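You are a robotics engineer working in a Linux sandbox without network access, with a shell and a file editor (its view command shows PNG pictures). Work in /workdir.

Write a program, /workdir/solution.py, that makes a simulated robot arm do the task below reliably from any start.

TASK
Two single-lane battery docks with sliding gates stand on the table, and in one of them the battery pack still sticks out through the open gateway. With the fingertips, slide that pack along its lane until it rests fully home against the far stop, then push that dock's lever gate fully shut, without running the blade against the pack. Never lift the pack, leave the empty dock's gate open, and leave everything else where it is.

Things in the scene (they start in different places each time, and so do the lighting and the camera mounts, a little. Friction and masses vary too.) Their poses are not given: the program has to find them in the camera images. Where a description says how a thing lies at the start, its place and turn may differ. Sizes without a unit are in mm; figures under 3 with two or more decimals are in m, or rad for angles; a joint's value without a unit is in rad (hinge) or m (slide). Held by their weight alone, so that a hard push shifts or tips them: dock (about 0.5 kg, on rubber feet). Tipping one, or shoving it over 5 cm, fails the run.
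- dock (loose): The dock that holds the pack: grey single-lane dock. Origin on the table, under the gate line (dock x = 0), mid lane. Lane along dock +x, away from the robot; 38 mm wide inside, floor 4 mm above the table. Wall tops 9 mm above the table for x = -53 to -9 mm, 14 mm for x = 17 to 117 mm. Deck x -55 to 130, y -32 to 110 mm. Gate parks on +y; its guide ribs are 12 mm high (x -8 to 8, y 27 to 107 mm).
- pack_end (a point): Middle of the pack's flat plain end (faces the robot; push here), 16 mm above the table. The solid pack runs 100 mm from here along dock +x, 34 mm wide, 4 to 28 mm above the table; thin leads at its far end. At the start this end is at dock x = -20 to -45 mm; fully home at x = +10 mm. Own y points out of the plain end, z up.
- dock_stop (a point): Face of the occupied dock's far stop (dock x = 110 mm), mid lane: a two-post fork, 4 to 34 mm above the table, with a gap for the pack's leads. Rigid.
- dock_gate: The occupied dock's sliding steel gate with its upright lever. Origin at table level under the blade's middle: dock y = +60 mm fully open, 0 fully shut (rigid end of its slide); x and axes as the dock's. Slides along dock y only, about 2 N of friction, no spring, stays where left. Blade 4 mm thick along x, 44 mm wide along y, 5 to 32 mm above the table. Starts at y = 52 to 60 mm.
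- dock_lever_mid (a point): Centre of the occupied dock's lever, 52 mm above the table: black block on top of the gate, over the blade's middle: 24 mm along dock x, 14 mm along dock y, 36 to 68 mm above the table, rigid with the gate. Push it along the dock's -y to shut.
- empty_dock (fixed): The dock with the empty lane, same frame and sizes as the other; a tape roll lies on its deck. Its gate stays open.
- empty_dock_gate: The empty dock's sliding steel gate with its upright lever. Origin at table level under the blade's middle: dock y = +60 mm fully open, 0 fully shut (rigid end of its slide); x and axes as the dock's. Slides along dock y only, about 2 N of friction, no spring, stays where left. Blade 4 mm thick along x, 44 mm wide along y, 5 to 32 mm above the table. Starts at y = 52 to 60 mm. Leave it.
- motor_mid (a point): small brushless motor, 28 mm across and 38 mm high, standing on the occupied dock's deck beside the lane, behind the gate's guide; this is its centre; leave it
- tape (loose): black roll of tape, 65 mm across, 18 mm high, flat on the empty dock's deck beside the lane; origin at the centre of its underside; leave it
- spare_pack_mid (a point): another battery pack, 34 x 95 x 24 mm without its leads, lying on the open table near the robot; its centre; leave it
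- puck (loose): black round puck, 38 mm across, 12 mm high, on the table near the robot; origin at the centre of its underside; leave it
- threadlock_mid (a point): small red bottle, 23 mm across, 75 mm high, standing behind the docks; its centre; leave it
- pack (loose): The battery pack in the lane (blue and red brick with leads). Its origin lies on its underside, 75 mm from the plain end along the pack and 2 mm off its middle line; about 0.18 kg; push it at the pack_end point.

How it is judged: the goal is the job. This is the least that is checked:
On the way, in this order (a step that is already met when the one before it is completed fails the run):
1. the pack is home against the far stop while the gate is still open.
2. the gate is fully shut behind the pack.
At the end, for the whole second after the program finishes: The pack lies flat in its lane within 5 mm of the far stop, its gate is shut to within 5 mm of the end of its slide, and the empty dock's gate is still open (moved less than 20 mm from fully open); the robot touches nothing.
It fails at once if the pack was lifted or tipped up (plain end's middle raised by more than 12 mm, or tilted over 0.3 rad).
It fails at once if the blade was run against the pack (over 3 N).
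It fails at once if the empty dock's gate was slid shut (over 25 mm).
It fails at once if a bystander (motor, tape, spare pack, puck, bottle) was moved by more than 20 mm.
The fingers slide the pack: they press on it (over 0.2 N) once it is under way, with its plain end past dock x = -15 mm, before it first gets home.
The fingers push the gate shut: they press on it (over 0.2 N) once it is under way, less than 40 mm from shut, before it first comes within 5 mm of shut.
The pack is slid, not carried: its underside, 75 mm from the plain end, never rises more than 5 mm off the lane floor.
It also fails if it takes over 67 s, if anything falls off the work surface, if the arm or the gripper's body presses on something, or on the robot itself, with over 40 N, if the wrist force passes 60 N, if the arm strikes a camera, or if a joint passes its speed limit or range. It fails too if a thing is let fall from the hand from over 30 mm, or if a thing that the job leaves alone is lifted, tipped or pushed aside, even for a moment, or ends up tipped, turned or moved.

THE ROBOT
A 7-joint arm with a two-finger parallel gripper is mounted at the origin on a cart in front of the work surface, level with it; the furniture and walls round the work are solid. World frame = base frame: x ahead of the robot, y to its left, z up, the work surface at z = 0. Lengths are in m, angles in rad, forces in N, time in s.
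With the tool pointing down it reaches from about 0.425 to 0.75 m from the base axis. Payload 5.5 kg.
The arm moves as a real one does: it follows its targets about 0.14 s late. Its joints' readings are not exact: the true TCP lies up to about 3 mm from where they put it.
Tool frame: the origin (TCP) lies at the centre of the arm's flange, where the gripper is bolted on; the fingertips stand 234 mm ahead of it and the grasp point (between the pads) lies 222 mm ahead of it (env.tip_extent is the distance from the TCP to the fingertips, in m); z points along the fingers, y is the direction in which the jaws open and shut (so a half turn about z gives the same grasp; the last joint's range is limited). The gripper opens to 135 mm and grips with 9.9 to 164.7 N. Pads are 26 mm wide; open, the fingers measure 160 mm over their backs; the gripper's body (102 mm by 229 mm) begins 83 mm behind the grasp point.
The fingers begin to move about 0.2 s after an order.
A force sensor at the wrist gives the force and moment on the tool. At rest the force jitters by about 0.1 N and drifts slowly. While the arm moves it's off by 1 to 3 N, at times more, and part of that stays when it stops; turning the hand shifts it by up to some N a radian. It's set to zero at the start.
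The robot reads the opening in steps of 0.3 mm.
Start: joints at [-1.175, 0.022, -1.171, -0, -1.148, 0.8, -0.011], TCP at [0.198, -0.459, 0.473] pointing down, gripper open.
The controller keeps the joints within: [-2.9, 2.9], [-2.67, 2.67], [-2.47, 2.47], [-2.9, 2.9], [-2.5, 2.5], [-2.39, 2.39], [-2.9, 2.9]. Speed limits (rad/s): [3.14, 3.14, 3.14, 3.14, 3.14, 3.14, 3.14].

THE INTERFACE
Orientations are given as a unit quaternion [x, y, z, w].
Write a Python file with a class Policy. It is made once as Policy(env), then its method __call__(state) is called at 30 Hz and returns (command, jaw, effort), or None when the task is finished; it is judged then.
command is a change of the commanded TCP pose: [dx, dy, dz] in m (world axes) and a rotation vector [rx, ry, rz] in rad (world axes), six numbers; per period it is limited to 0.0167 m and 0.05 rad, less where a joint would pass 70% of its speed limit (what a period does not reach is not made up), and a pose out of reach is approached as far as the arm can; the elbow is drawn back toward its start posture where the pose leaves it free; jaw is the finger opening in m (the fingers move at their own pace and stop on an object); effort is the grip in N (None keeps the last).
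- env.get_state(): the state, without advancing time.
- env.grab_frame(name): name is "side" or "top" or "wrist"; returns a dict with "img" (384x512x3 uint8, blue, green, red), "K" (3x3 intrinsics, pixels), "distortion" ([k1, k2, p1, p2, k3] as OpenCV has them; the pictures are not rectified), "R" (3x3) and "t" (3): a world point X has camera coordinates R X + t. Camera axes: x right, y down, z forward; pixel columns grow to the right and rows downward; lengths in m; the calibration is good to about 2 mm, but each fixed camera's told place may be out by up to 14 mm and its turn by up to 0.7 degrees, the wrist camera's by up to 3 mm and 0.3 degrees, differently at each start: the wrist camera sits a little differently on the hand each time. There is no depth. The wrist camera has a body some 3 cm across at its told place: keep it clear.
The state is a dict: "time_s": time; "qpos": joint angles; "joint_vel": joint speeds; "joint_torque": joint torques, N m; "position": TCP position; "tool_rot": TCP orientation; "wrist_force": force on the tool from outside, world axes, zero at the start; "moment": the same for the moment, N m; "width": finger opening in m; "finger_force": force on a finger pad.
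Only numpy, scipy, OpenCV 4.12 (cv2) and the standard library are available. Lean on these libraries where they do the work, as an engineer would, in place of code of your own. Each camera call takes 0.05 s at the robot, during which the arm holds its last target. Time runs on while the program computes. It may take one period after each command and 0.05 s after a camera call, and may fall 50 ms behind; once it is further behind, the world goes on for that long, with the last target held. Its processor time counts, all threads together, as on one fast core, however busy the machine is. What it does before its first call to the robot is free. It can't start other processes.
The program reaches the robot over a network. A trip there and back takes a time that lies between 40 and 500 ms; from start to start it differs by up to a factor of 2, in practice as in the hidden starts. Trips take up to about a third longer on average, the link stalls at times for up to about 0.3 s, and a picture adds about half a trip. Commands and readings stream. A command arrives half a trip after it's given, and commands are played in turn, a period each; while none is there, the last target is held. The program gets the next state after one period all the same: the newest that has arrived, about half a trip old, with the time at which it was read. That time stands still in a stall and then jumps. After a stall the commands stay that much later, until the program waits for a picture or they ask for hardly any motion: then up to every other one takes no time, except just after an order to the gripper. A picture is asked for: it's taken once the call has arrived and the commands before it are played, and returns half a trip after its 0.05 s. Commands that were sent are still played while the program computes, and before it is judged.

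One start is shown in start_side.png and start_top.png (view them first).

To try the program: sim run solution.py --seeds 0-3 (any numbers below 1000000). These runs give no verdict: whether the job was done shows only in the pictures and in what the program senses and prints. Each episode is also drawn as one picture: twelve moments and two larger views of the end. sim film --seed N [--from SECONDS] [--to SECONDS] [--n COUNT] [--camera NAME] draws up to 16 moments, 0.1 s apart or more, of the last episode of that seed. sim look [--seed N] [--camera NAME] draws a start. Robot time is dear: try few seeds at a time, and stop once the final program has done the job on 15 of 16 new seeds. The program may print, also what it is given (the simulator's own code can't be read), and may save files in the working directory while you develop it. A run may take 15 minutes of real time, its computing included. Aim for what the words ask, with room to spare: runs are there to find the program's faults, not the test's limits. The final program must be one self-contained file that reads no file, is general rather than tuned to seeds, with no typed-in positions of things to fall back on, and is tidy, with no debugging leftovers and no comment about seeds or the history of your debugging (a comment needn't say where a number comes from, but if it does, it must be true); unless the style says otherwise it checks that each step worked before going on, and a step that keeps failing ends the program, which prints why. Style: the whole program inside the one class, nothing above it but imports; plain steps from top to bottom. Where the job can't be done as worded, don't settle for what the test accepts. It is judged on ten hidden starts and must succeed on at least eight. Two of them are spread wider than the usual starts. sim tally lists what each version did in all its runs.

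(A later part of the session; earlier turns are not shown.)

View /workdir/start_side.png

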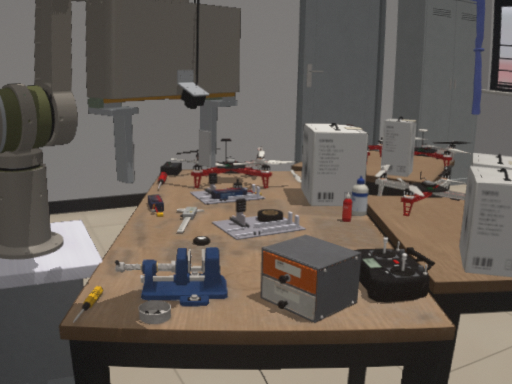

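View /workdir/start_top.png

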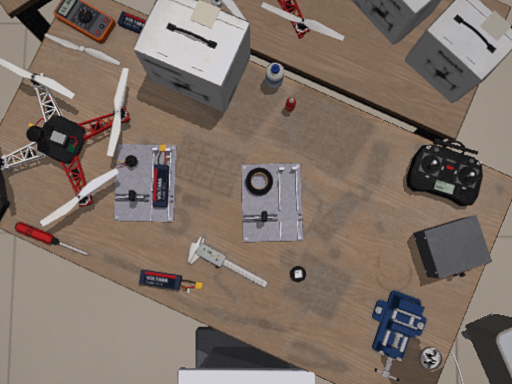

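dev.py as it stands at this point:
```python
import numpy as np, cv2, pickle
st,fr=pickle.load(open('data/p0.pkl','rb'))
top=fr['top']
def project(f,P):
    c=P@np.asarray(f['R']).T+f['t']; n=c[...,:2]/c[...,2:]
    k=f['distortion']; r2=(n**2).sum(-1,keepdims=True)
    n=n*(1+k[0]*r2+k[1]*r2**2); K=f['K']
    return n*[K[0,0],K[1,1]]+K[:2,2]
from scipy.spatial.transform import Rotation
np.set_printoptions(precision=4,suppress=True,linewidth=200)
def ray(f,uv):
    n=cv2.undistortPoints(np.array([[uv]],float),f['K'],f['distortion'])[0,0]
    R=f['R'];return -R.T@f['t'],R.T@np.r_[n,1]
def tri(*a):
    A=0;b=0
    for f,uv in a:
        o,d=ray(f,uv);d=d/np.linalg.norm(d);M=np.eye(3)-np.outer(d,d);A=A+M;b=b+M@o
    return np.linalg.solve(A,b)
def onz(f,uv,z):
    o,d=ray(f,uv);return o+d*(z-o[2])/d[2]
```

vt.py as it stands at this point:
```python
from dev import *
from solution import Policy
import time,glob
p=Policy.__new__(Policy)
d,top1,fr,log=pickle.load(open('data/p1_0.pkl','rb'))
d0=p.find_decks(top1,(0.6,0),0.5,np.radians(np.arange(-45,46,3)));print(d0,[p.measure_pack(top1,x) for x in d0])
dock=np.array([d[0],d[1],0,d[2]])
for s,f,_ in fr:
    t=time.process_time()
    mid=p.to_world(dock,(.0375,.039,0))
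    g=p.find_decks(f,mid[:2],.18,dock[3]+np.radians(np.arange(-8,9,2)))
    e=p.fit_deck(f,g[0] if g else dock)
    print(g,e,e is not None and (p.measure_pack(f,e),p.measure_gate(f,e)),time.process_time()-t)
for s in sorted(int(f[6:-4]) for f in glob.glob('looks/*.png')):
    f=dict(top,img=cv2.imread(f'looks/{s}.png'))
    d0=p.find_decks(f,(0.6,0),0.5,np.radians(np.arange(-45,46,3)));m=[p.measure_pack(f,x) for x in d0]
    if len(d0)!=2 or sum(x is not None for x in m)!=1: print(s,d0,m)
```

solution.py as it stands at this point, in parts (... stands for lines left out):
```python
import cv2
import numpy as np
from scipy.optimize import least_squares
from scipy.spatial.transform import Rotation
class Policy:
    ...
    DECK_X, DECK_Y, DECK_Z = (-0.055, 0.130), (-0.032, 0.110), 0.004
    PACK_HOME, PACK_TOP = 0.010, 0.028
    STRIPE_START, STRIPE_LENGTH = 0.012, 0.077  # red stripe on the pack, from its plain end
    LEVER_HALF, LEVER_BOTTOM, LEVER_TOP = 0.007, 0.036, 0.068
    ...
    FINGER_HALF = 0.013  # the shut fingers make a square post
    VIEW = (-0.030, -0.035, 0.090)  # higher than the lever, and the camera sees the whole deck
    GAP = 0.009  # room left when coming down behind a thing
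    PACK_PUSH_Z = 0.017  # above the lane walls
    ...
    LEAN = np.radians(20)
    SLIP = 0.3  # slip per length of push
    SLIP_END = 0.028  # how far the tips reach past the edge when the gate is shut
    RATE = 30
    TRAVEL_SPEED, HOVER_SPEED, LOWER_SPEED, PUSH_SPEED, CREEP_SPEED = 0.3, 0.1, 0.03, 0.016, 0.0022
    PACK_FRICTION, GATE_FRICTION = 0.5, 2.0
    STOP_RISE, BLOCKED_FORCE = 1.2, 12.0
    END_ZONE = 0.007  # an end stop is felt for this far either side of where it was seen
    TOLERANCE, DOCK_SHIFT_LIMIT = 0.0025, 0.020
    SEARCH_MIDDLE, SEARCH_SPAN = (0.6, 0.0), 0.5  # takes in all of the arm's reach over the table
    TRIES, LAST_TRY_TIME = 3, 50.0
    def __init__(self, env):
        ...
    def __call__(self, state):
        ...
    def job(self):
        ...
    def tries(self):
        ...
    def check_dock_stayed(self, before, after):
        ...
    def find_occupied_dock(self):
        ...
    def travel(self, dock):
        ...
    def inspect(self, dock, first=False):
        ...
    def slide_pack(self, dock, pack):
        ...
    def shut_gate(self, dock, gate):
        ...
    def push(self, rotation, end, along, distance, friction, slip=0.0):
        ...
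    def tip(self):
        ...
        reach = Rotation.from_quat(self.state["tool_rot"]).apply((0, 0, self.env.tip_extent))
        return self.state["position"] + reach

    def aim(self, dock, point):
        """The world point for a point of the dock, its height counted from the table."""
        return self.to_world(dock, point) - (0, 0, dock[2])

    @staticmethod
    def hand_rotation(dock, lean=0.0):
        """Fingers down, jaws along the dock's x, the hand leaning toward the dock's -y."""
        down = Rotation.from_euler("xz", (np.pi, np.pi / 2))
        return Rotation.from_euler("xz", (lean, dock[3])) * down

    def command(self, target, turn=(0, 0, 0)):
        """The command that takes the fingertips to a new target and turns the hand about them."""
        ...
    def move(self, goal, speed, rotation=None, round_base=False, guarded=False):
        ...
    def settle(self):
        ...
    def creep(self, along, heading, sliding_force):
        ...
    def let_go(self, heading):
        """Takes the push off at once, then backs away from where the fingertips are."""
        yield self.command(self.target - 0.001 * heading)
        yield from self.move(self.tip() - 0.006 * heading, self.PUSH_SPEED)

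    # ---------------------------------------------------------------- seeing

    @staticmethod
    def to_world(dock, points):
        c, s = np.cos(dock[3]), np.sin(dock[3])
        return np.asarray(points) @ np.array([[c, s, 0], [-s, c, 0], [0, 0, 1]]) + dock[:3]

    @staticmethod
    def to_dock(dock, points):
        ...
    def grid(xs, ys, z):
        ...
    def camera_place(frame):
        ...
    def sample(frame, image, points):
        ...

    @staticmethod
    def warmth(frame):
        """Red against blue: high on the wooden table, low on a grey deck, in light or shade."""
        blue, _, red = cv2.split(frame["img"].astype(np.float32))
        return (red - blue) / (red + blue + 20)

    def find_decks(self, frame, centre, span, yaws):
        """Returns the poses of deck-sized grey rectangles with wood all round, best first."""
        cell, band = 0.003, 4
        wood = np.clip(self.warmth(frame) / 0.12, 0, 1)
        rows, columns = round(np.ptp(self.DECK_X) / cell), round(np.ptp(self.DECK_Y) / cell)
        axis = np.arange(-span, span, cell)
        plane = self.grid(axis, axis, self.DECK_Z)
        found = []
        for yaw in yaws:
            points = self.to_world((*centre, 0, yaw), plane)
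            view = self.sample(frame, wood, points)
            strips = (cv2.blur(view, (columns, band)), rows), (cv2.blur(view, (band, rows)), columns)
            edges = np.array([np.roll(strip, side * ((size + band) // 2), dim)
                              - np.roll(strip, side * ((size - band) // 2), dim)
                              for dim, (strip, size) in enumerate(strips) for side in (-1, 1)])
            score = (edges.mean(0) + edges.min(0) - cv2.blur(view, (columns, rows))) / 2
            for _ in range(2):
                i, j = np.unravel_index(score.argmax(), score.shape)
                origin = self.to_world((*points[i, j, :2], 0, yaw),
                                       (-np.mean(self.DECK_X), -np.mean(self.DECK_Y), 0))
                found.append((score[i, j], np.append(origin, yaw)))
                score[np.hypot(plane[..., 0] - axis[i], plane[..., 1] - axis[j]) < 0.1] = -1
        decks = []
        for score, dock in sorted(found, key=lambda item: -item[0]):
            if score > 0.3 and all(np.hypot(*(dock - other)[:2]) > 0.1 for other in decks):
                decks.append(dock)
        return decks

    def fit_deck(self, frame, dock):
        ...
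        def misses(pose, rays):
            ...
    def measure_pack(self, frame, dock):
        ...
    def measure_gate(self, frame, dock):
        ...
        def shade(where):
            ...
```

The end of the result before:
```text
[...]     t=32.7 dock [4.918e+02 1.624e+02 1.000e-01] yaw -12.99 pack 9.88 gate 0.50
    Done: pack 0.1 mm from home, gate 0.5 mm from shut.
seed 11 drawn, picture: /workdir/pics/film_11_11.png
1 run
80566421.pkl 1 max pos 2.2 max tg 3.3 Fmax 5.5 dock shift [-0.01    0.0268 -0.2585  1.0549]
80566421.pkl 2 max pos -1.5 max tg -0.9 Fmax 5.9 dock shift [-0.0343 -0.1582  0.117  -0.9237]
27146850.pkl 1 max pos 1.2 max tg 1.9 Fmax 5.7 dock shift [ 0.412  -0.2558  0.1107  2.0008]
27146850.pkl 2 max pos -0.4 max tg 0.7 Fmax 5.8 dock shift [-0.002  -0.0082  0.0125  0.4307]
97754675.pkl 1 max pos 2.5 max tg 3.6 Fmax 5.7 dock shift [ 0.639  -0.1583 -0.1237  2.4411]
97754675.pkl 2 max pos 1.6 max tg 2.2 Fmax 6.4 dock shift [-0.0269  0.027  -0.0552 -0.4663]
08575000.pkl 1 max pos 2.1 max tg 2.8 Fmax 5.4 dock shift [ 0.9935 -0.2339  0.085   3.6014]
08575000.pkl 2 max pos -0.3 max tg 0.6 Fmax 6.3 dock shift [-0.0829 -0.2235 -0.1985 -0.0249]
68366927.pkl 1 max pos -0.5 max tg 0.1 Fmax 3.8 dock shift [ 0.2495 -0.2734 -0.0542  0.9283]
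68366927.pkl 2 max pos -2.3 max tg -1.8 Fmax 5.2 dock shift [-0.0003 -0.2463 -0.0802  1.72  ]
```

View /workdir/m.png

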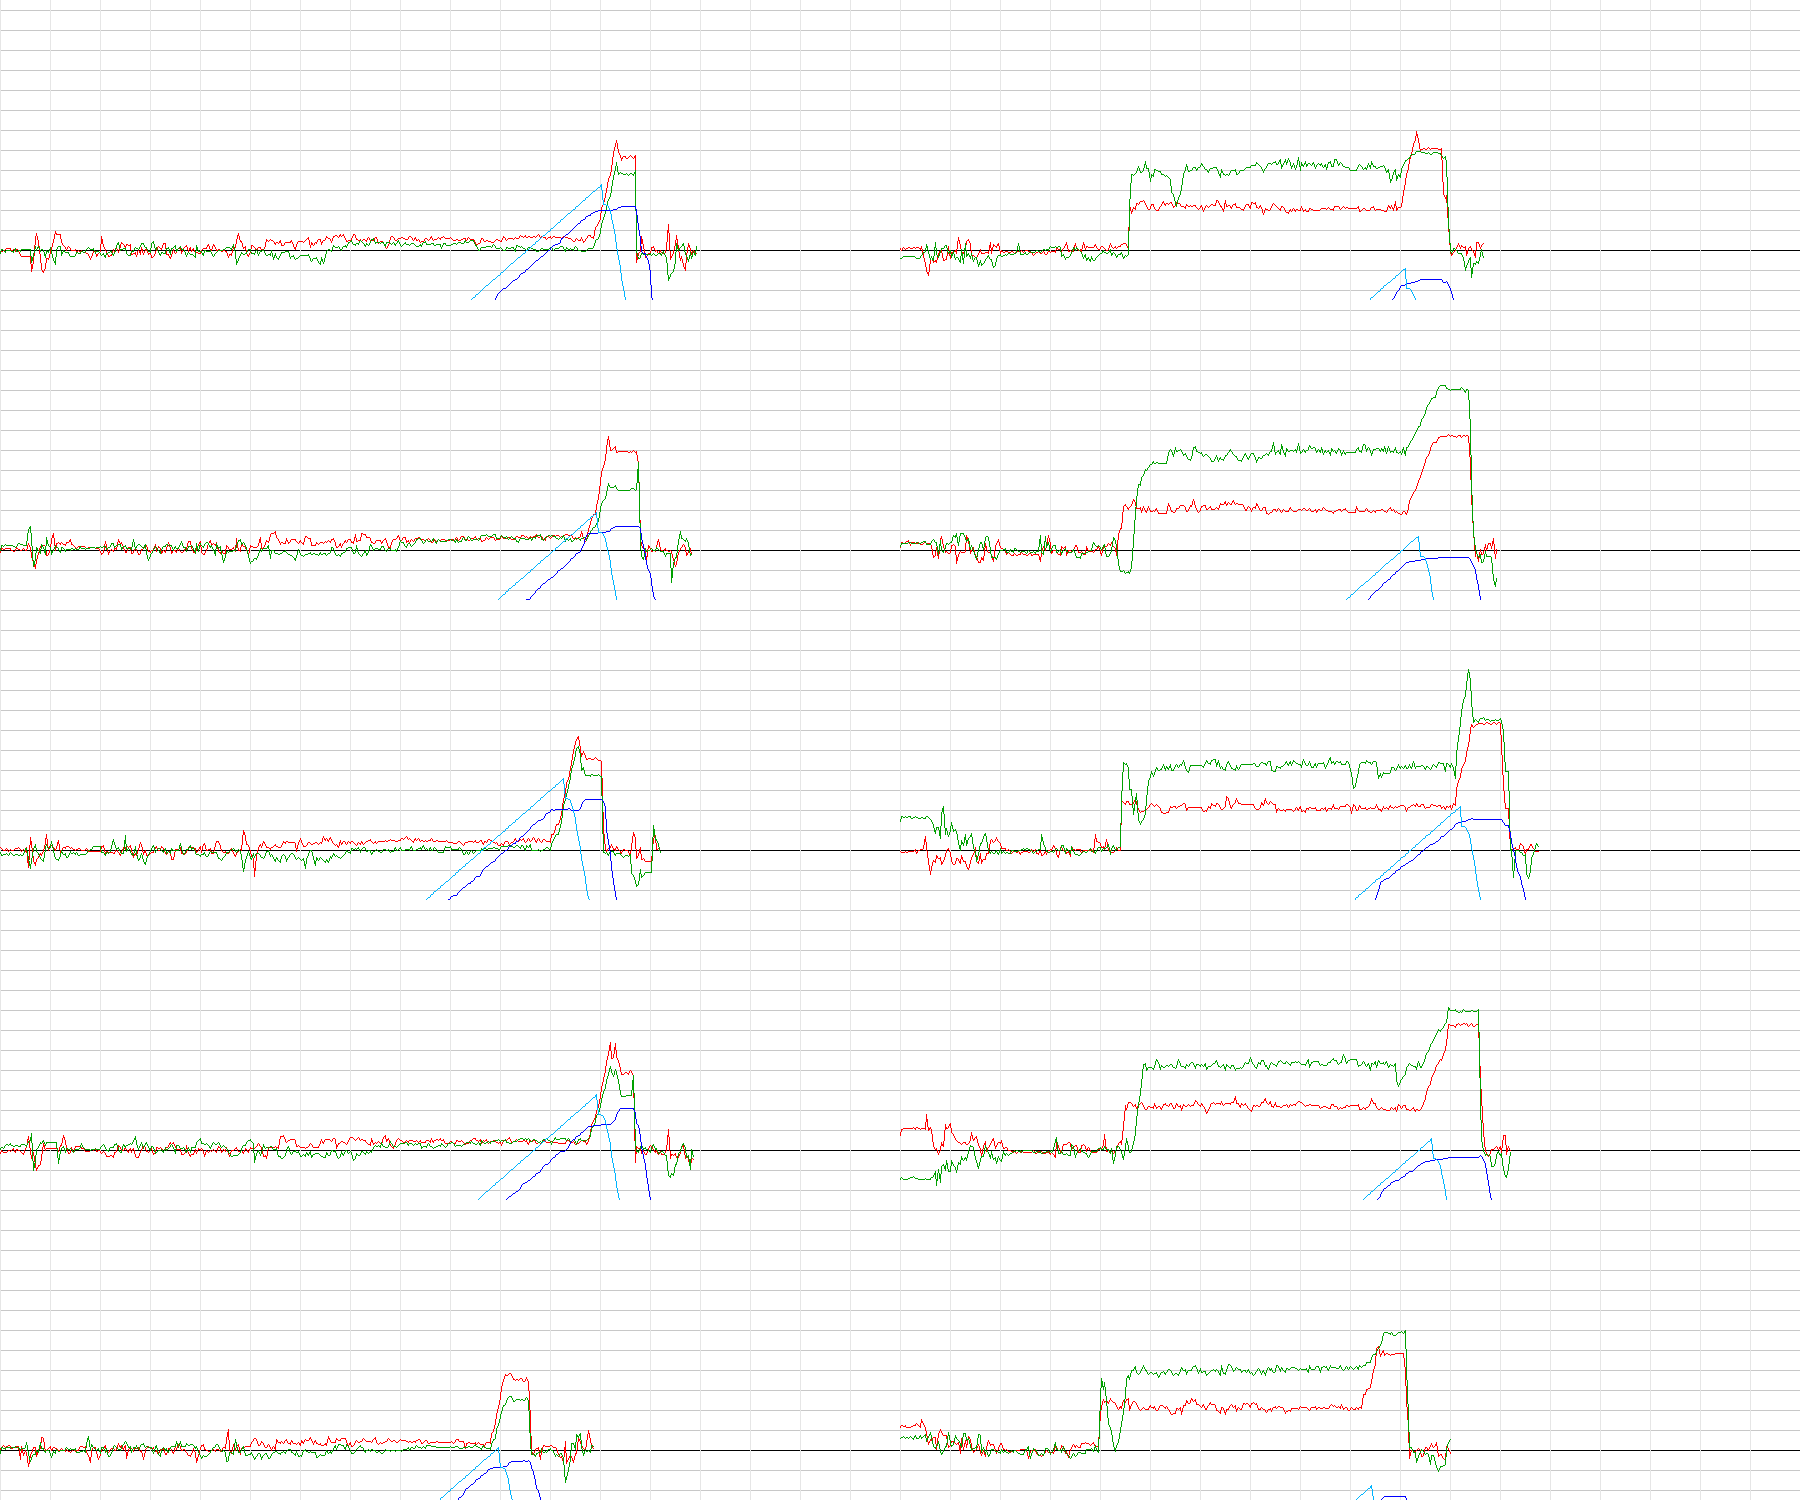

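```bash
cd /workdir; cat > stress.py <<'E'
from dev import *
from solution import Policy
import glob,collections
p=Policy.__new__(Policy);rng=np.random.default_rng(0)
mods={'none':lambda a:a,'dark':lambda a:a*.45,'bright':lambda a:a*1.6,'haze':lambda a:a*.7+35,'warm':lambda a:a*[.9,1,1.1],'cool':lambda a:a*[1.1,1,.9],'noise':lambda a:a+rng.normal(0,5,a.shape),'blur':lambda a:cv2.GaussianBlur(a,(0,0),1.2)}
res=collections.defaultdict(list);ims=[]
for fn in sorted(glob.glob('data/run_*'))[2:]:
    log,frames,meas=pickle.load(open(fn,'rb'))
    W=[f for n,s,f in frames if n=='wrist'];T=frames[0][2]
    assert len(W)==len(meas)
    ims.append(W[-1]['img'][20:260,150:480])
    for name,m in mods.items():
        mk=lambda f:dict(f,img=np.clip(m(f['img'].astype('f4')),0,255).astype('u1'))
        t=mk(T);ok=[d for d in p.find_decks(t,(.6,0),.5,np.radians(np.arange(-45,46,3))) if p.measure_pack(t,d) is not None]
        if not ok or np.hypot(*(ok[0]-meas[0][0])[:2])>.04: print(fn[-12:],name,'top fail')
        for i,(f,(d,pk,g)) in enumerate(zip(W,meas)):
            f=mk(f);gs=[d+[*rng.uniform(-.002,.002,2),0,0]]
            if i==0:
                e=d+[*rng.uniform(-.03,.03,2),0,rng.uniform(-.06,.06)]
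                gs=p.find_decks(f,p.to_world(e,(.0375,.039,0))[:2],.18,e[3]+np.radians(np.arange(-8,9,2)))
            s=p.fit_deck(f,gs[0]) if gs else None
            a=(p.measure_pack(f,s),p.measure_gate(f,s)) if s is not None else (None,None)
            if None in a: print(fn[-12:],name,i,'fail',len(gs),s,a);continue
            res[name].append(np.abs(np.r_[s-d,a[0]-pk,a[1]-g])*1000)
for k,v in res.items(): print(k,np.max(v,0).round(1))
ims+=[ims[0]*0]*(-len(ims)%4)
cv2.imwrite('z.png',cv2.resize(np.vstack([np.hstack(ims[i:i+4]) for i in range(0,len(ims),4)]),None,fx=1.5,fy=1.5))
E
python3 stress.py
```

View /workdir/z.png

```text
39523159.pkl warm top fail
39523159.pkl warm 0 fail 0 None (None, None)
39523159.pkl cool top fail
39523159.pkl cool 0 fail 0 None (None, None)
07832958.pkl warm top fail
07832958.pkl warm 0 fail 0 None (None, None)
80566421.pkl warm 0 fail 0 None (None, None)
80566421.pkl cool top fail
80566421.pkl cool 0 fail 0 None (None, None)
27146850.pkl warm top fail
27146850.pkl warm 0 fail 0 None (None, None)
27146850.pkl cool top fail
97754675.pkl warm top fail
97754675.pkl warm 0 fail 0 None (None, None)
97754675.pkl cool top fail
08575000.pkl warm top fail
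08575000.pkl warm 0 fail 0 None (None, None)
08575000.pkl cool top fail
08575000.pkl cool 0 fail 0 None (None, None)
68366927.pkl warm top fail
68366927.pkl warm 0 fail 0 None (None, None)
68366927.pkl cool top fail
none [0.  0.  0.  0.2 0.  0. ]
dark [0.  0.1 0.1 0.4 0.4 0.5]
bright [0.1 0.1 0.3 0.5 0.1 0.3]
haze [0.  0.  0.1 0.6 0.4 0.8]
warm [0.2 0.1 0.4 0.6 0.3 0.3]
cool [0.1 0.1 0.2 0.4 0.4 0.3]
noise [0.2 0.2 0.3 2.3 0.8 0.5]
blur [0.1 0.1 0.1 0.8 0.4 1. ]
```

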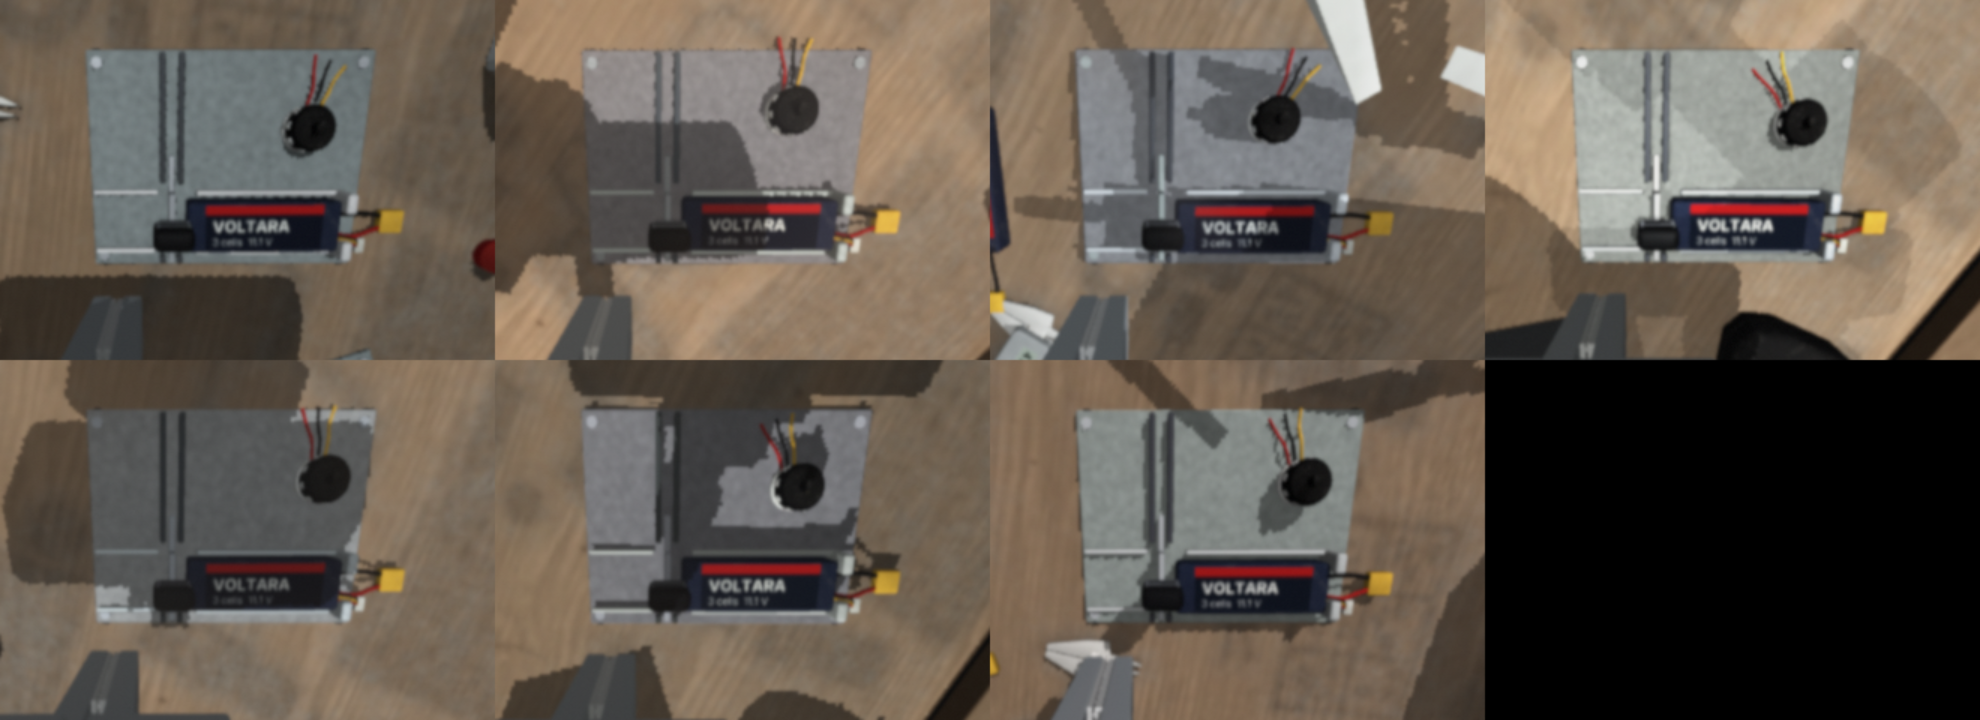

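```bash
cd /workdir; python3 - <<'E'
s=open('solution.py').read()
def rep(a,b):
    global s
    assert s.count(a)==1,a
    s=s.replace(a,b)
a=s.index('    @staticmethod\n    def warmth');b=s.index('    def find_decks')
s=s[:a]+'''    def woodiness(self, frame, points):
        """An image that is 1 on the wooden table and 0 on grey things, in light or shade.

        Wood is the redder of the two; both levels are taken from the given patch of table.
        """
        blue, _, red = cv2.split(frame["img"].astype(np.float32))
        warmth = (red - blue) / (red + blue + 20)
        grey, wood = np.percentile(self.sample(frame, warmth, points), (10, 70))
        return np.clip((warmth - grey) / max(0.7 * (wood - grey), 0.01), 0, 1).astype(np.float32)

'''+s[b:]
rep('''        wood = np.clip(self.warmth(frame) / 0.12, 0, 1)
''','')
rep('''        found = []
''','''        wood = self.woodiness(frame, plane + (*centre, 0))
        found = []
''')
open('solution.py','w').write(s)
E
python3 stress.py
cat > vt2.py <<'E'
from dev import *
import glob
src=open('solution.py').read().replace("decks.append(dock)","decks.append(dock); self.sc.append(score)")
exec(src)
p=Policy.__new__(Policy);S=[]
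for s in sorted(int(f[6:-4]) for f in glob.glob('looks/*.png')):
    f=dict(top,img=cv2.imread(f'looks/{s}.png'));p.sc=[]
    d0=p.find_decks(f,(0.6,0),0.5,np.radians(np.arange(-45,46,3)));m=[p.measure_pack(f,x) for x in d0]
    S.append(p.sc[:2])
    if len(d0)!=2 or sum(x is not None for x in m)!=1: print(s,d0,m,p.sc)
print(np.min(S,0),len(S))
E
python3 vt2.py
```

```text
none [0.  0.  0.  0.2 0.  0. ]
dark [0.  0.1 0.1 0.4 0.4 0.5]
bright [0.1 0.1 0.3 0.5 0.1 0.3]
haze [0.  0.  0.1 0.6 0.4 0.8]
warm [0.2 0.1 0.4 0.6 0.3 0.3]
cool [0.1 0.1 0.2 0.4 0.4 0.3]
noise [0.2 0.2 0.3 2.3 0.8 0.5]
blur [0.1 0.1 0.1 0.8 0.4 1. ]
[0.6051 0.5838] 141
```

```bash
cd /workdir; cat solution.py wrap.txt > dbg.py; cat >> dbg.py <<'E'
    n_creep=0
    def creep(self,*a):
        self.n_creep+=1
        if self.n_creep in (1,3):
            yield from self.settle()
            self.state_fudge=1
            yield from self.move(self.target+0.002*a[1],0.01)
            return
        yield from super().creep(*a)
E
sim run dbg.py --seeds 2; cat solution.py; awk 'length>100' solution.py
```

```text
seed 2: ran (55.48 s, 0.16 s of it while the program computed)
  peaks (forces smoothed over 0.04 s; joint_speed as a share of its limit): {'wrist_N': 11.66, 'joint_speed': 0.32}
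  printed:
    t=5.8 dock [5.419e+02 3.140e+01 4.000e-01] yaw -11.38 pack -28.87 gate 59.50
    t=17.4 dock [541.8  31.6   0.6] yaw -11.38 pack 4.88 gate 59.00
    t=29.9 dock [541.8  31.7   0.6] yaw -11.41 pack 9.88 gate 59.00
    t=42.7 dock [5.418e+02 3.150e+01 5.000e-01] yaw -11.42 pack 9.88 gate 2.50
    t=53.5 dock [5.418e+02 3.160e+01 3.000e-01] yaw -11.40 pack 10.13 gate 0.25
    Done: pack -0.1 mm from home, gate 0.3 mm from shut.
seed 2 drawn, picture: /workdir/pics/film_12_2.png
1 run
import cv2
import numpy as np
from scipy.optimize import least_squares
from scipy.spatial.transform import Rotation


class Policy:
    """Slides the pack home with the shut fingertips, then pushes its gate shut.

    The hand keeps its jaws along the lane and the wrist camera over the deck. A dock pose is
    (x, y, z, yaw) in the world; z takes up the camera's height error. Lengths are in m, forces
    in N. The steps are generators that yield one command a period.
    """

    # The dock and the pack, in the dock's frame.
    DECK_X, DECK_Y, DECK_Z = (-0.055, 0.130), (-0.032, 0.110), 0.004
    PACK_HOME, PACK_TOP = 0.010, 0.028
    STRIPE_START, STRIPE_LENGTH = 0.012, 0.077  # red stripe on the pack, from its plain end
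    LEVER_HALF, LEVER_BOTTOM, LEVER_TOP = 0.007, 0.036, 0.068

    # The fingertips, in the dock's frame.
    FINGER_HALF = 0.013  # the shut fingers make a square post
    VIEW = (-0.030, -0.035, 0.090)  # higher than the lever, and the camera sees the whole deck
    GAP = 0.009  # room left when coming down behind a thing
    PACK_PUSH_Z = 0.017  # above the lane walls

    # A level push on the lever drags the whole dock. So the fingers lean over the lever's top edge
    # and slip down along it as they push, which presses the dock onto its feet.
    LEAN = np.radians(20)
    SLIP = 0.3  # slip per length of push
    SLIP_END = 0.028  # how far the tips reach past the edge when the gate is shut

    RATE = 30
    TRAVEL_SPEED, HOVER_SPEED, LOWER_SPEED, PUSH_SPEED, CREEP_SPEED = 0.3, 0.1, 0.03, 0.016, 0.0022
    PACK_FRICTION, GATE_FRICTION = 0.5, 2.0
    STOP_RISE, BLOCKED_FORCE = 1.2, 12.0
    END_ZONE = 0.007  # an end stop is felt for this far either side of where it was seen
    TOLERANCE, DOCK_SHIFT_LIMIT = 0.0025, 0.020
    SEARCH_MIDDLE, SEARCH_SPAN = (0.6, 0.0), 0.5  # takes in all of the arm's reach over the table
    TRIES, LAST_TRY_TIME = 3, 50.0

    def __init__(self, env):
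        self.env = env
        self.state = env.get_state()
        self.target = self.tip()
        self.rotation = Rotation.from_quat(self.state["tool_rot"])
        self.steps = self.job()

    def __call__(self, state):
        self.state = state
        try:
            return next(self.steps), 0.0, 40.0
        except StopIteration:
            return None
        except RuntimeError as reason:
            print(f"Stopped: {reason}")
            return None

    # ---------------------------------------------------------------- the job

    def job(self):
        # 1. Find the dock that holds the pack, go there and measure it from close by.
        dock = self.find_occupied_dock()
        yield from self.travel(dock)
        dock, pack, gate = yield from self.inspect(dock, first=True)
        dock_at_start = dock

        # 2. Slide the pack home.
        for _ in self.tries():
            yield from self.slide_pack(dock, pack)
            dock, pack, gate = yield from self.inspect(dock)
            self.check_dock_stayed(dock_at_start, dock)
            if abs(self.PACK_HOME - pack) < self.TOLERANCE:
                break
        else:
            raise RuntimeError(f"the pack is still {1000 * (self.PACK_HOME - pack):.1f} mm from home")

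        # 3. Push the gate shut behind it.
        for _ in self.tries():
            yield from self.shut_gate(dock, gate)
            dock, pack, gate = yield from self.inspect(dock)
            self.check_dock_stayed(dock_at_start, dock)
            if abs(gate) < self.TOLERANCE:
                break
        else:
            raise RuntimeError(f"the gate is still {1000 * gate:.1f} mm from shut")

        # 4. The hand is clear of everything; the pack must have stayed home.
        if abs(self.PACK_HOME - pack) >= self.TOLERANCE:
            raise RuntimeError("the pack moved while the gate was being shut")
        print(f"Done: pack {1000 * (self.PACK_HOME - pack):.1f} mm from home, "
              f"gate {1000 * gate:.1f} mm from shut.")

    def tries(self):
        """Counts the tries at a step; a repeat is allowed only if there is time to finish it."""
        for count in range(self.TRIES):
            if count == 0 or self.state["time_s"] < self.LAST_TRY_TIME:
                yield count

    def check_dock_stayed(self, before, after):
        shift = np.hypot(*(after - before)[:2])
        if shift > self.DOCK_SHIFT_LIMIT:
            raise RuntimeError(f"the dock has been shoved by {1000 * shift:.0f} mm")

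    def find_occupied_dock(self):
        """Returns the rough pose of the dock with a pack in its lane, from the top camera."""
        yaws = np.radians(np.arange(-45, 46, 3))
        for _ in range(self.TRIES):
            frame = self.env.grab_frame("top")
            for dock in self.find_decks(frame, self.SEARCH_MIDDLE, self.SEARCH_SPAN, yaws):
                if self.measure_pack(frame, dock) is not None:
                    return dock
        raise RuntimeError("the top camera shows no dock with a pack in its lane")

    def travel(self, dock):
        """Swings round the base to above the dock, at the height the hand has now."""
        goal = (*self.aim(dock, self.VIEW)[:2], self.target[2])
        yield from self.move(goal, self.TRAVEL_SPEED, self.hand_rotation(dock), round_base=True)

    def inspect(self, dock, first=False):
        """Looks with the wrist camera; returns the dock's pose, the pack end's x, the gate's y."""
        yield from self.move(self.aim(dock, self.VIEW), self.HOVER_SPEED, self.hand_rotation(dock))
        yield from self.settle()
        for count in range(self.TRIES):
            frame = self.env.grab_frame("wrist")
            guesses = [dock]
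            if first or count:
                middle = self.to_world(dock, (np.mean(self.DECK_X), np.mean(self.DECK_Y), 0))
                yaws = dock[3] + np.radians(np.arange(-8, 9, 2))
                guesses = self.find_decks(frame, middle[:2], 0.18, yaws)
            seen = self.fit_deck(frame, guesses[0]) if guesses else None
            if seen is not None:
                pack, gate = self.measure_pack(frame, seen), self.measure_gate(frame, seen)
                if pack is not None and gate is not None:
                    return seen, pack, gate
        raise RuntimeError("the wrist camera cannot make out the deck, the pack and the lever")

    def slide_pack(self, dock, pack):
        """Pushes the pack's plain end along the lane with the back of a finger."""
        end = self.aim(dock, (self.PACK_HOME - self.FINGER_HALF, 0, self.PACK_PUSH_Z))
        along = Rotation.from_euler("z", dock[3]).apply((1, 0, 0))
        distance = self.PACK_HOME - pack
        yield from self.push(self.hand_rotation(dock), end, along, distance, self.PACK_FRICTION)

    def shut_gate(self, dock, gate):
        """Pushes the lever's top edge toward the lane with the sides of the leaning fingers."""
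        rotation = self.hand_rotation(dock, self.LEAN)
        edge = self.aim(dock, (0, self.LEVER_HALF, self.LEVER_TOP))
        end = edge + rotation.apply((self.FINGER_HALF, 0, self.SLIP_END))
        along = Rotation.from_euler("z", dock[3]).apply((0, -1, 0))
        slip = rotation.apply((0, 0, self.SLIP))
        yield from self.push(rotation, end, along, gate, self.GATE_FRICTION, slip)

    def push(self, rotation, end, along, distance, friction, slip=0.0):
        """Comes down behind a thing, pushes it to its end stop, lets go and rises again.

        The thing has the given distance to go; at its stop the fingertips are expected at end.
        """
        heading = along + slip
        start = end - (max(distance, 0) + self.GAP) * heading
        yield from self.move((*start[:2], self.VIEW[2]), self.HOVER_SPEED, rotation)
        yield from self.settle()
        sliding_force = friction - self.state["wrist_force"] @ along
        free = yield from self.move(start, self.LOWER_SPEED, guarded=True)
        if free:
            free = yield from self.move(end - self.END_ZONE * heading, self.PUSH_SPEED, guarded=True)
        if free:
            yield from self.creep(along, heading, sliding_force)
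        else:
            print("The fingers met something on the way.")
        yield from self.let_go(heading)
        yield from self.move((*self.target[:2], self.VIEW[2]), self.HOVER_SPEED)

    # ---------------------------------------------------------------- moving

    def tip(self):
        """Where the fingertips are."""
        reach = Rotation.from_quat(self.state["tool_rot"]).apply((0, 0, self.env.tip_extent))
        return self.state["position"] + reach

    def aim(self, dock, point):
        """The world point for a point of the dock, its height counted from the table."""
        return self.to_world(dock, point) - (0, 0, dock[2])

    @staticmethod
    def hand_rotation(dock, lean=0.0):
        """Fingers down, jaws along the dock's x, the hand leaning toward the dock's -y."""
        down = Rotation.from_euler("xz", (np.pi, np.pi / 2))
        return Rotation.from_euler("xz", (lean, dock[3])) * down

    def command(self, target, turn=(0, 0, 0)):
        """The command that takes the fingertips to a new target and turns the hand about them."""
        rotation = Rotation.from_rotvec(turn) * self.rotation
        reach = (0, 0, self.env.tip_extent)
        step = (target - rotation.apply(reach)) - (self.target - self.rotation.apply(reach))
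        self.target, self.rotation = target, rotation
        return np.concatenate([step, turn])

    def move(self, goal, speed, rotation=None, round_base=False, guarded=False):
        """Eases the fingertips to a goal. A guarded move returns False if something is hit."""
        start, goal = self.target, np.asarray(goal)
        turn = np.zeros(3) if rotation is None else (rotation * self.rotation.inv()).as_rotvec()
        cruise = max(np.linalg.norm(goal - start) / speed, np.linalg.norm(turn) / 0.7, 0.1)
        ramp = np.hanning(int(self.RATE * (0.3 + 2 * speed)))
        shares = np.convolve(np.ones(int(np.ceil(self.RATE * cruise))), ramp)
        shares /= shares.sum()
        force_before = np.array(self.state["wrist_force"])
        for share, done in zip(shares, np.cumsum(shares)):
            if guarded and np.linalg.norm(self.state["wrist_force"] - force_before) > self.BLOCKED_FORCE:
                return False
            point = start + done * (goal - start)
            if round_base:
                radius = (1 - done) * np.hypot(*start[:2]) + done * np.hypot(*goal[:2])
                point[:2] *= radius / np.hypot(*point[:2])
            yield self.command(point, share * turn)
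        return True

    def settle(self):
        """Waits until the arm stands still at its target."""
        for _ in range(3 * self.RATE):
            yield np.zeros(6)
            still = np.abs(self.state["joint_vel"]).max() < 0.01
            if still and np.linalg.norm(self.tip() - self.target) < 0.002:
                return
        raise RuntimeError(f"the arm does not reach {np.round(self.target, 3)}")

    def creep(self, along, heading, sliding_force):
        """Pushes on slowly until the force is clearly above that of sliding, expected or felt."""
        forces = []
        for _ in range(int(self.RATE * 2 * self.END_ZONE / self.CREEP_SPEED)):
            yield self.command(self.target + heading * self.CREEP_SPEED / self.RATE)
            forces.append(-self.state["wrist_force"] @ along)
            level = max(sliding_force, np.median(forces[:self.RATE // 2]))
            if np.median(forces[-3:]) > level + self.STOP_RISE:
                return

    def let_go(self, heading):
        """Takes the push off at once, then backs away from where the fingertips are."""
        yield self.command(self.target - 0.001 * heading)
        yield from self.move(self.tip() - 0.006 * heading, self.PUSH_SPEED)

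    # ---------------------------------------------------------------- seeing

    @staticmethod
    def to_world(dock, points):
        c, s = np.cos(dock[3]), np.sin(dock[3])
        return np.asarray(points) @ np.array([[c, s, 0], [-s, c, 0], [0, 0, 1]]) + dock[:3]

    @staticmethod
    def to_dock(dock, points):
        c, s = np.cos(dock[3]), np.sin(dock[3])
        return (points - dock[:3]) @ np.array([[c, -s, 0], [s, c, 0], [0, 0, 1]])

    @staticmethod
    def grid(xs, ys, z):
        return np.stack(np.broadcast_arrays(xs[:, None], ys[None, :], z), axis=-1)

    @staticmethod
    def camera_place(frame):
        return -np.asarray(frame["R"]).T @ frame["t"]

    @staticmethod
    def sample(frame, image, points):
        """Reads an image of this frame at a two-dimensional array of world points."""
        seen = points @ np.asarray(frame["R"]).T + frame["t"]
        x, y = seen[..., 0] / seen[..., 2], seen[..., 1] / seen[..., 2]
        k1, k2, p1, p2, k3 = frame["distortion"]
        r2 = x * x + y * y
        radial = 1 + r2 * (k1 + r2 * (k2 + r2 * k3))
        K = np.asarray(frame["K"])
        u = K[0, 0] * (x * radial + 2 * p1 * x * y + p2 * (r2 + 2 * x * x)) + K[0, 2]
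        v = K[1, 1] * (y * radial + 2 * p2 * x * y + p1 * (r2 + 2 * y * y)) + K[1, 2]
        return cv2.remap(image, u.astype(np.float32), v.astype(np.float32), cv2.INTER_LINEAR,
                         borderMode=cv2.BORDER_REPLICATE)

    def woodiness(self, frame, points):
        """An image that is 1 on the wooden table and 0 on grey things, in light or shade.

        Wood is the redder of the two; both levels are taken from the given patch of table.
        """
        blue, _, red = cv2.split(frame["img"].astype(np.float32))
        warmth = (red - blue) / (red + blue + 20)
        grey, wood = np.percentile(self.sample(frame, warmth, points), (10, 70))
        return np.clip((warmth - grey) / max(0.7 * (wood - grey), 0.01), 0, 1).astype(np.float32)

    def find_decks(self, frame, centre, span, yaws):
        """Returns the poses of deck-sized grey rectangles with wood all round, best first."""
        cell, band = 0.003, 4
        rows, columns = round(np.ptp(self.DECK_X) / cell), round(np.ptp(self.DECK_Y) / cell)
        axis = np.arange(-span, span, cell)
        plane = self.grid(axis, axis, self.DECK_Z)
        wood = self.woodiness(frame, plane + (*centre, 0))
        found = []
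        for yaw in yaws:
            points = self.to_world((*centre, 0, yaw), plane)
            view = self.sample(frame, wood, points)
            strips = (cv2.blur(view, (columns, band)), rows), (cv2.blur(view, (band, rows)), columns)
            edges = np.array([np.roll(strip, side * ((size + band) // 2), dim)
                              - np.roll(strip, side * ((size - band) // 2), dim)
                              for dim, (strip, size) in enumerate(strips) for side in (-1, 1)])
            score = (edges.mean(0) + edges.min(0) - cv2.blur(view, (columns, rows))) / 2
            for _ in range(2):
                i, j = np.unravel_index(score.argmax(), score.shape)
                origin = self.to_world((*points[i, j, :2], 0, yaw),
                                       (-np.mean(self.DECK_X), -np.mean(self.DECK_Y), 0))
                found.append((score[i, j], np.append(origin, yaw)))
                score[np.hypot(plane[..., 0] - axis[i], plane[..., 1] - axis[j]) < 0.1] = -1
        decks = []
        for score, dock in sorted(found, key=lambda item: -item[0]):
            if score > 0.3 and all(np.hypot(*(dock - other)[:2]) > 0.1 for other in decks):
                decks.append(dock)
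        return decks

    def fit_deck(self, frame, dock):
        """Fits the pose to the deck's four edges; None if they do not all show."""
        blue, _, red = cv2.split(frame["img"].astype(np.float32))
        grey = blue - 0.65 * red  # about nought on wood, however it is lit
        camera = self.camera_place(frame)
        xs, ys = np.linspace(*self.DECK_X, 42)[1:-1], np.linspace(*self.DECK_Y, 42)[1:-1]
        outline = np.concatenate([self.grid(np.array(self.DECK_X), ys, self.DECK_Z).reshape(-1, 3),
                                  self.grid(xs, np.array(self.DECK_Y), self.DECK_Z)
                                  .swapaxes(0, 1).reshape(-1, 3)])
        outward = np.repeat([(-1, 0, 0), (1, 0, 0), (0, -1, 0), (0, 1, 0)], len(xs), axis=0)

        def misses(pose, rays):
            points = camera + rays * (pose[2] + self.DECK_Z - camera[2]) / rays[:, 2:]
            return ((self.to_dock(pose, points) - outline) * outward).sum(1)

        for reach in (0.008, 0.004, 0.003):
            offsets = np.arange(-reach, reach, 0.0002)
            points = self.to_world(dock, outline[:, None] + offsets[:, None] * outward[:, None])
            profiles = cv2.GaussianBlur(self.sample(frame, grey, points), (25, 1), 4)
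            rays = points[np.arange(len(points)), np.gradient(profiles, axis=1).argmin(1)] - camera
            fit = least_squares(misses, dock, args=(rays,), loss="cauchy", f_scale=0.0005,
                                x_scale=(1, 1, 1, 10))
            dock = fit.x
        agreeing = (np.abs(fit.fun) < 0.0012).reshape(4, -1).mean(1)
        return dock if agreeing.min() > 0.3 and abs(dock[2]) < 0.015 else None

    def measure_pack(self, frame, dock):
        """Returns the dock x of the pack's plain end, from its red stripe; None if there is none."""
        _, green, red = cv2.split(frame["img"].astype(np.float32))
        redness = np.clip(((red - green) / (red + green + 20) - 0.1) / 0.1, 0, 1)
        cell = 0.00025
        xs = np.arange(-0.070, 0.125, cell)
        lane = self.grid(xs, np.arange(0.003, 0.020, 0.001), self.PACK_TOP)
        profile = self.sample(frame, redness, self.to_world(dock, lane)).max(1)
        stripe, flank = round(self.STRIPE_LENGTH / cell), 20
        edges = np.r_[-np.ones(flank), np.ones(flank), np.zeros(stripe - 2 * flank),
                      np.ones(flank), -np.ones(flank)]
        filled = np.correlate(profile, np.pad(np.ones(stripe), flank)) / stripe
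        score = filled + np.correlate(profile, edges) / (2 * flank)
        near_best = np.flatnonzero(score > score.max() - 0.05)
        if filled[score.argmax()] < 0.6:
            return None
        return xs[near_best + flank].mean() - self.STRIPE_START

    def measure_gate(self, frame, dock):
        """Returns the gate's dock y, from the black lever's outline; None if it does not show."""
        cell = 0.00025
        ys = np.arange(-0.030, 0.090, cell)
        grey = cv2.cvtColor(frame["img"], cv2.COLOR_BGR2GRAY).astype(np.float32)
        plane = self.grid(np.arange(-0.008, 0.0061, 0.001), ys, self.LEVER_TOP)
        profile = np.log(self.sample(frame, grey, self.to_world(dock, plane)).mean(0) + 20)
        _, camera_y, camera_z = self.to_dock(dock, self.camera_place(frame))
        shrink = (camera_z - self.LEVER_TOP) / (camera_z - self.LEVER_BOTTOM)
        gates = np.arange(-0.010, 0.070, cell)
        top = gates[:, None] + (-self.LEVER_HALF, self.LEVER_HALF)
        corners = np.hstack([top, camera_y + (top - camera_y) * shrink])
        low, high = corners.min(1, keepdims=True), corners.max(1, keepdims=True)
        band = np.arange(cell, 0.003, cell)

        def shade(where):
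            return np.interp(where, ys, profile).mean(1)

        outside = (shade(low - band) + shade(high + band)) / 2
        inside = (shade(low + band) + shade(high - band)) / 2
        contrast = outside - (inside + shade(low + (high - low) * np.linspace(0, 1, 20))) / 2
        return gates[contrast.argmax()] if contrast.max() > 0.15 else None
            raise RuntimeError(f"the pack is still {1000 * (self.PACK_HOME - pack):.1f} mm from home")
            free = yield from self.move(end - self.END_ZONE * heading, self.PUSH_SPEED, guarded=True)
            if guarded and np.linalg.norm(self.state["wrist_force"] - force_before) > self.BLOCKED_FORCE:
            strips = (cv2.blur(view, (columns, band)), rows), (cv2.blur(view, (band, rows)), columns)
        """Returns the dock x of the pack's plain end, from its red stripe; None if there is none."""
```

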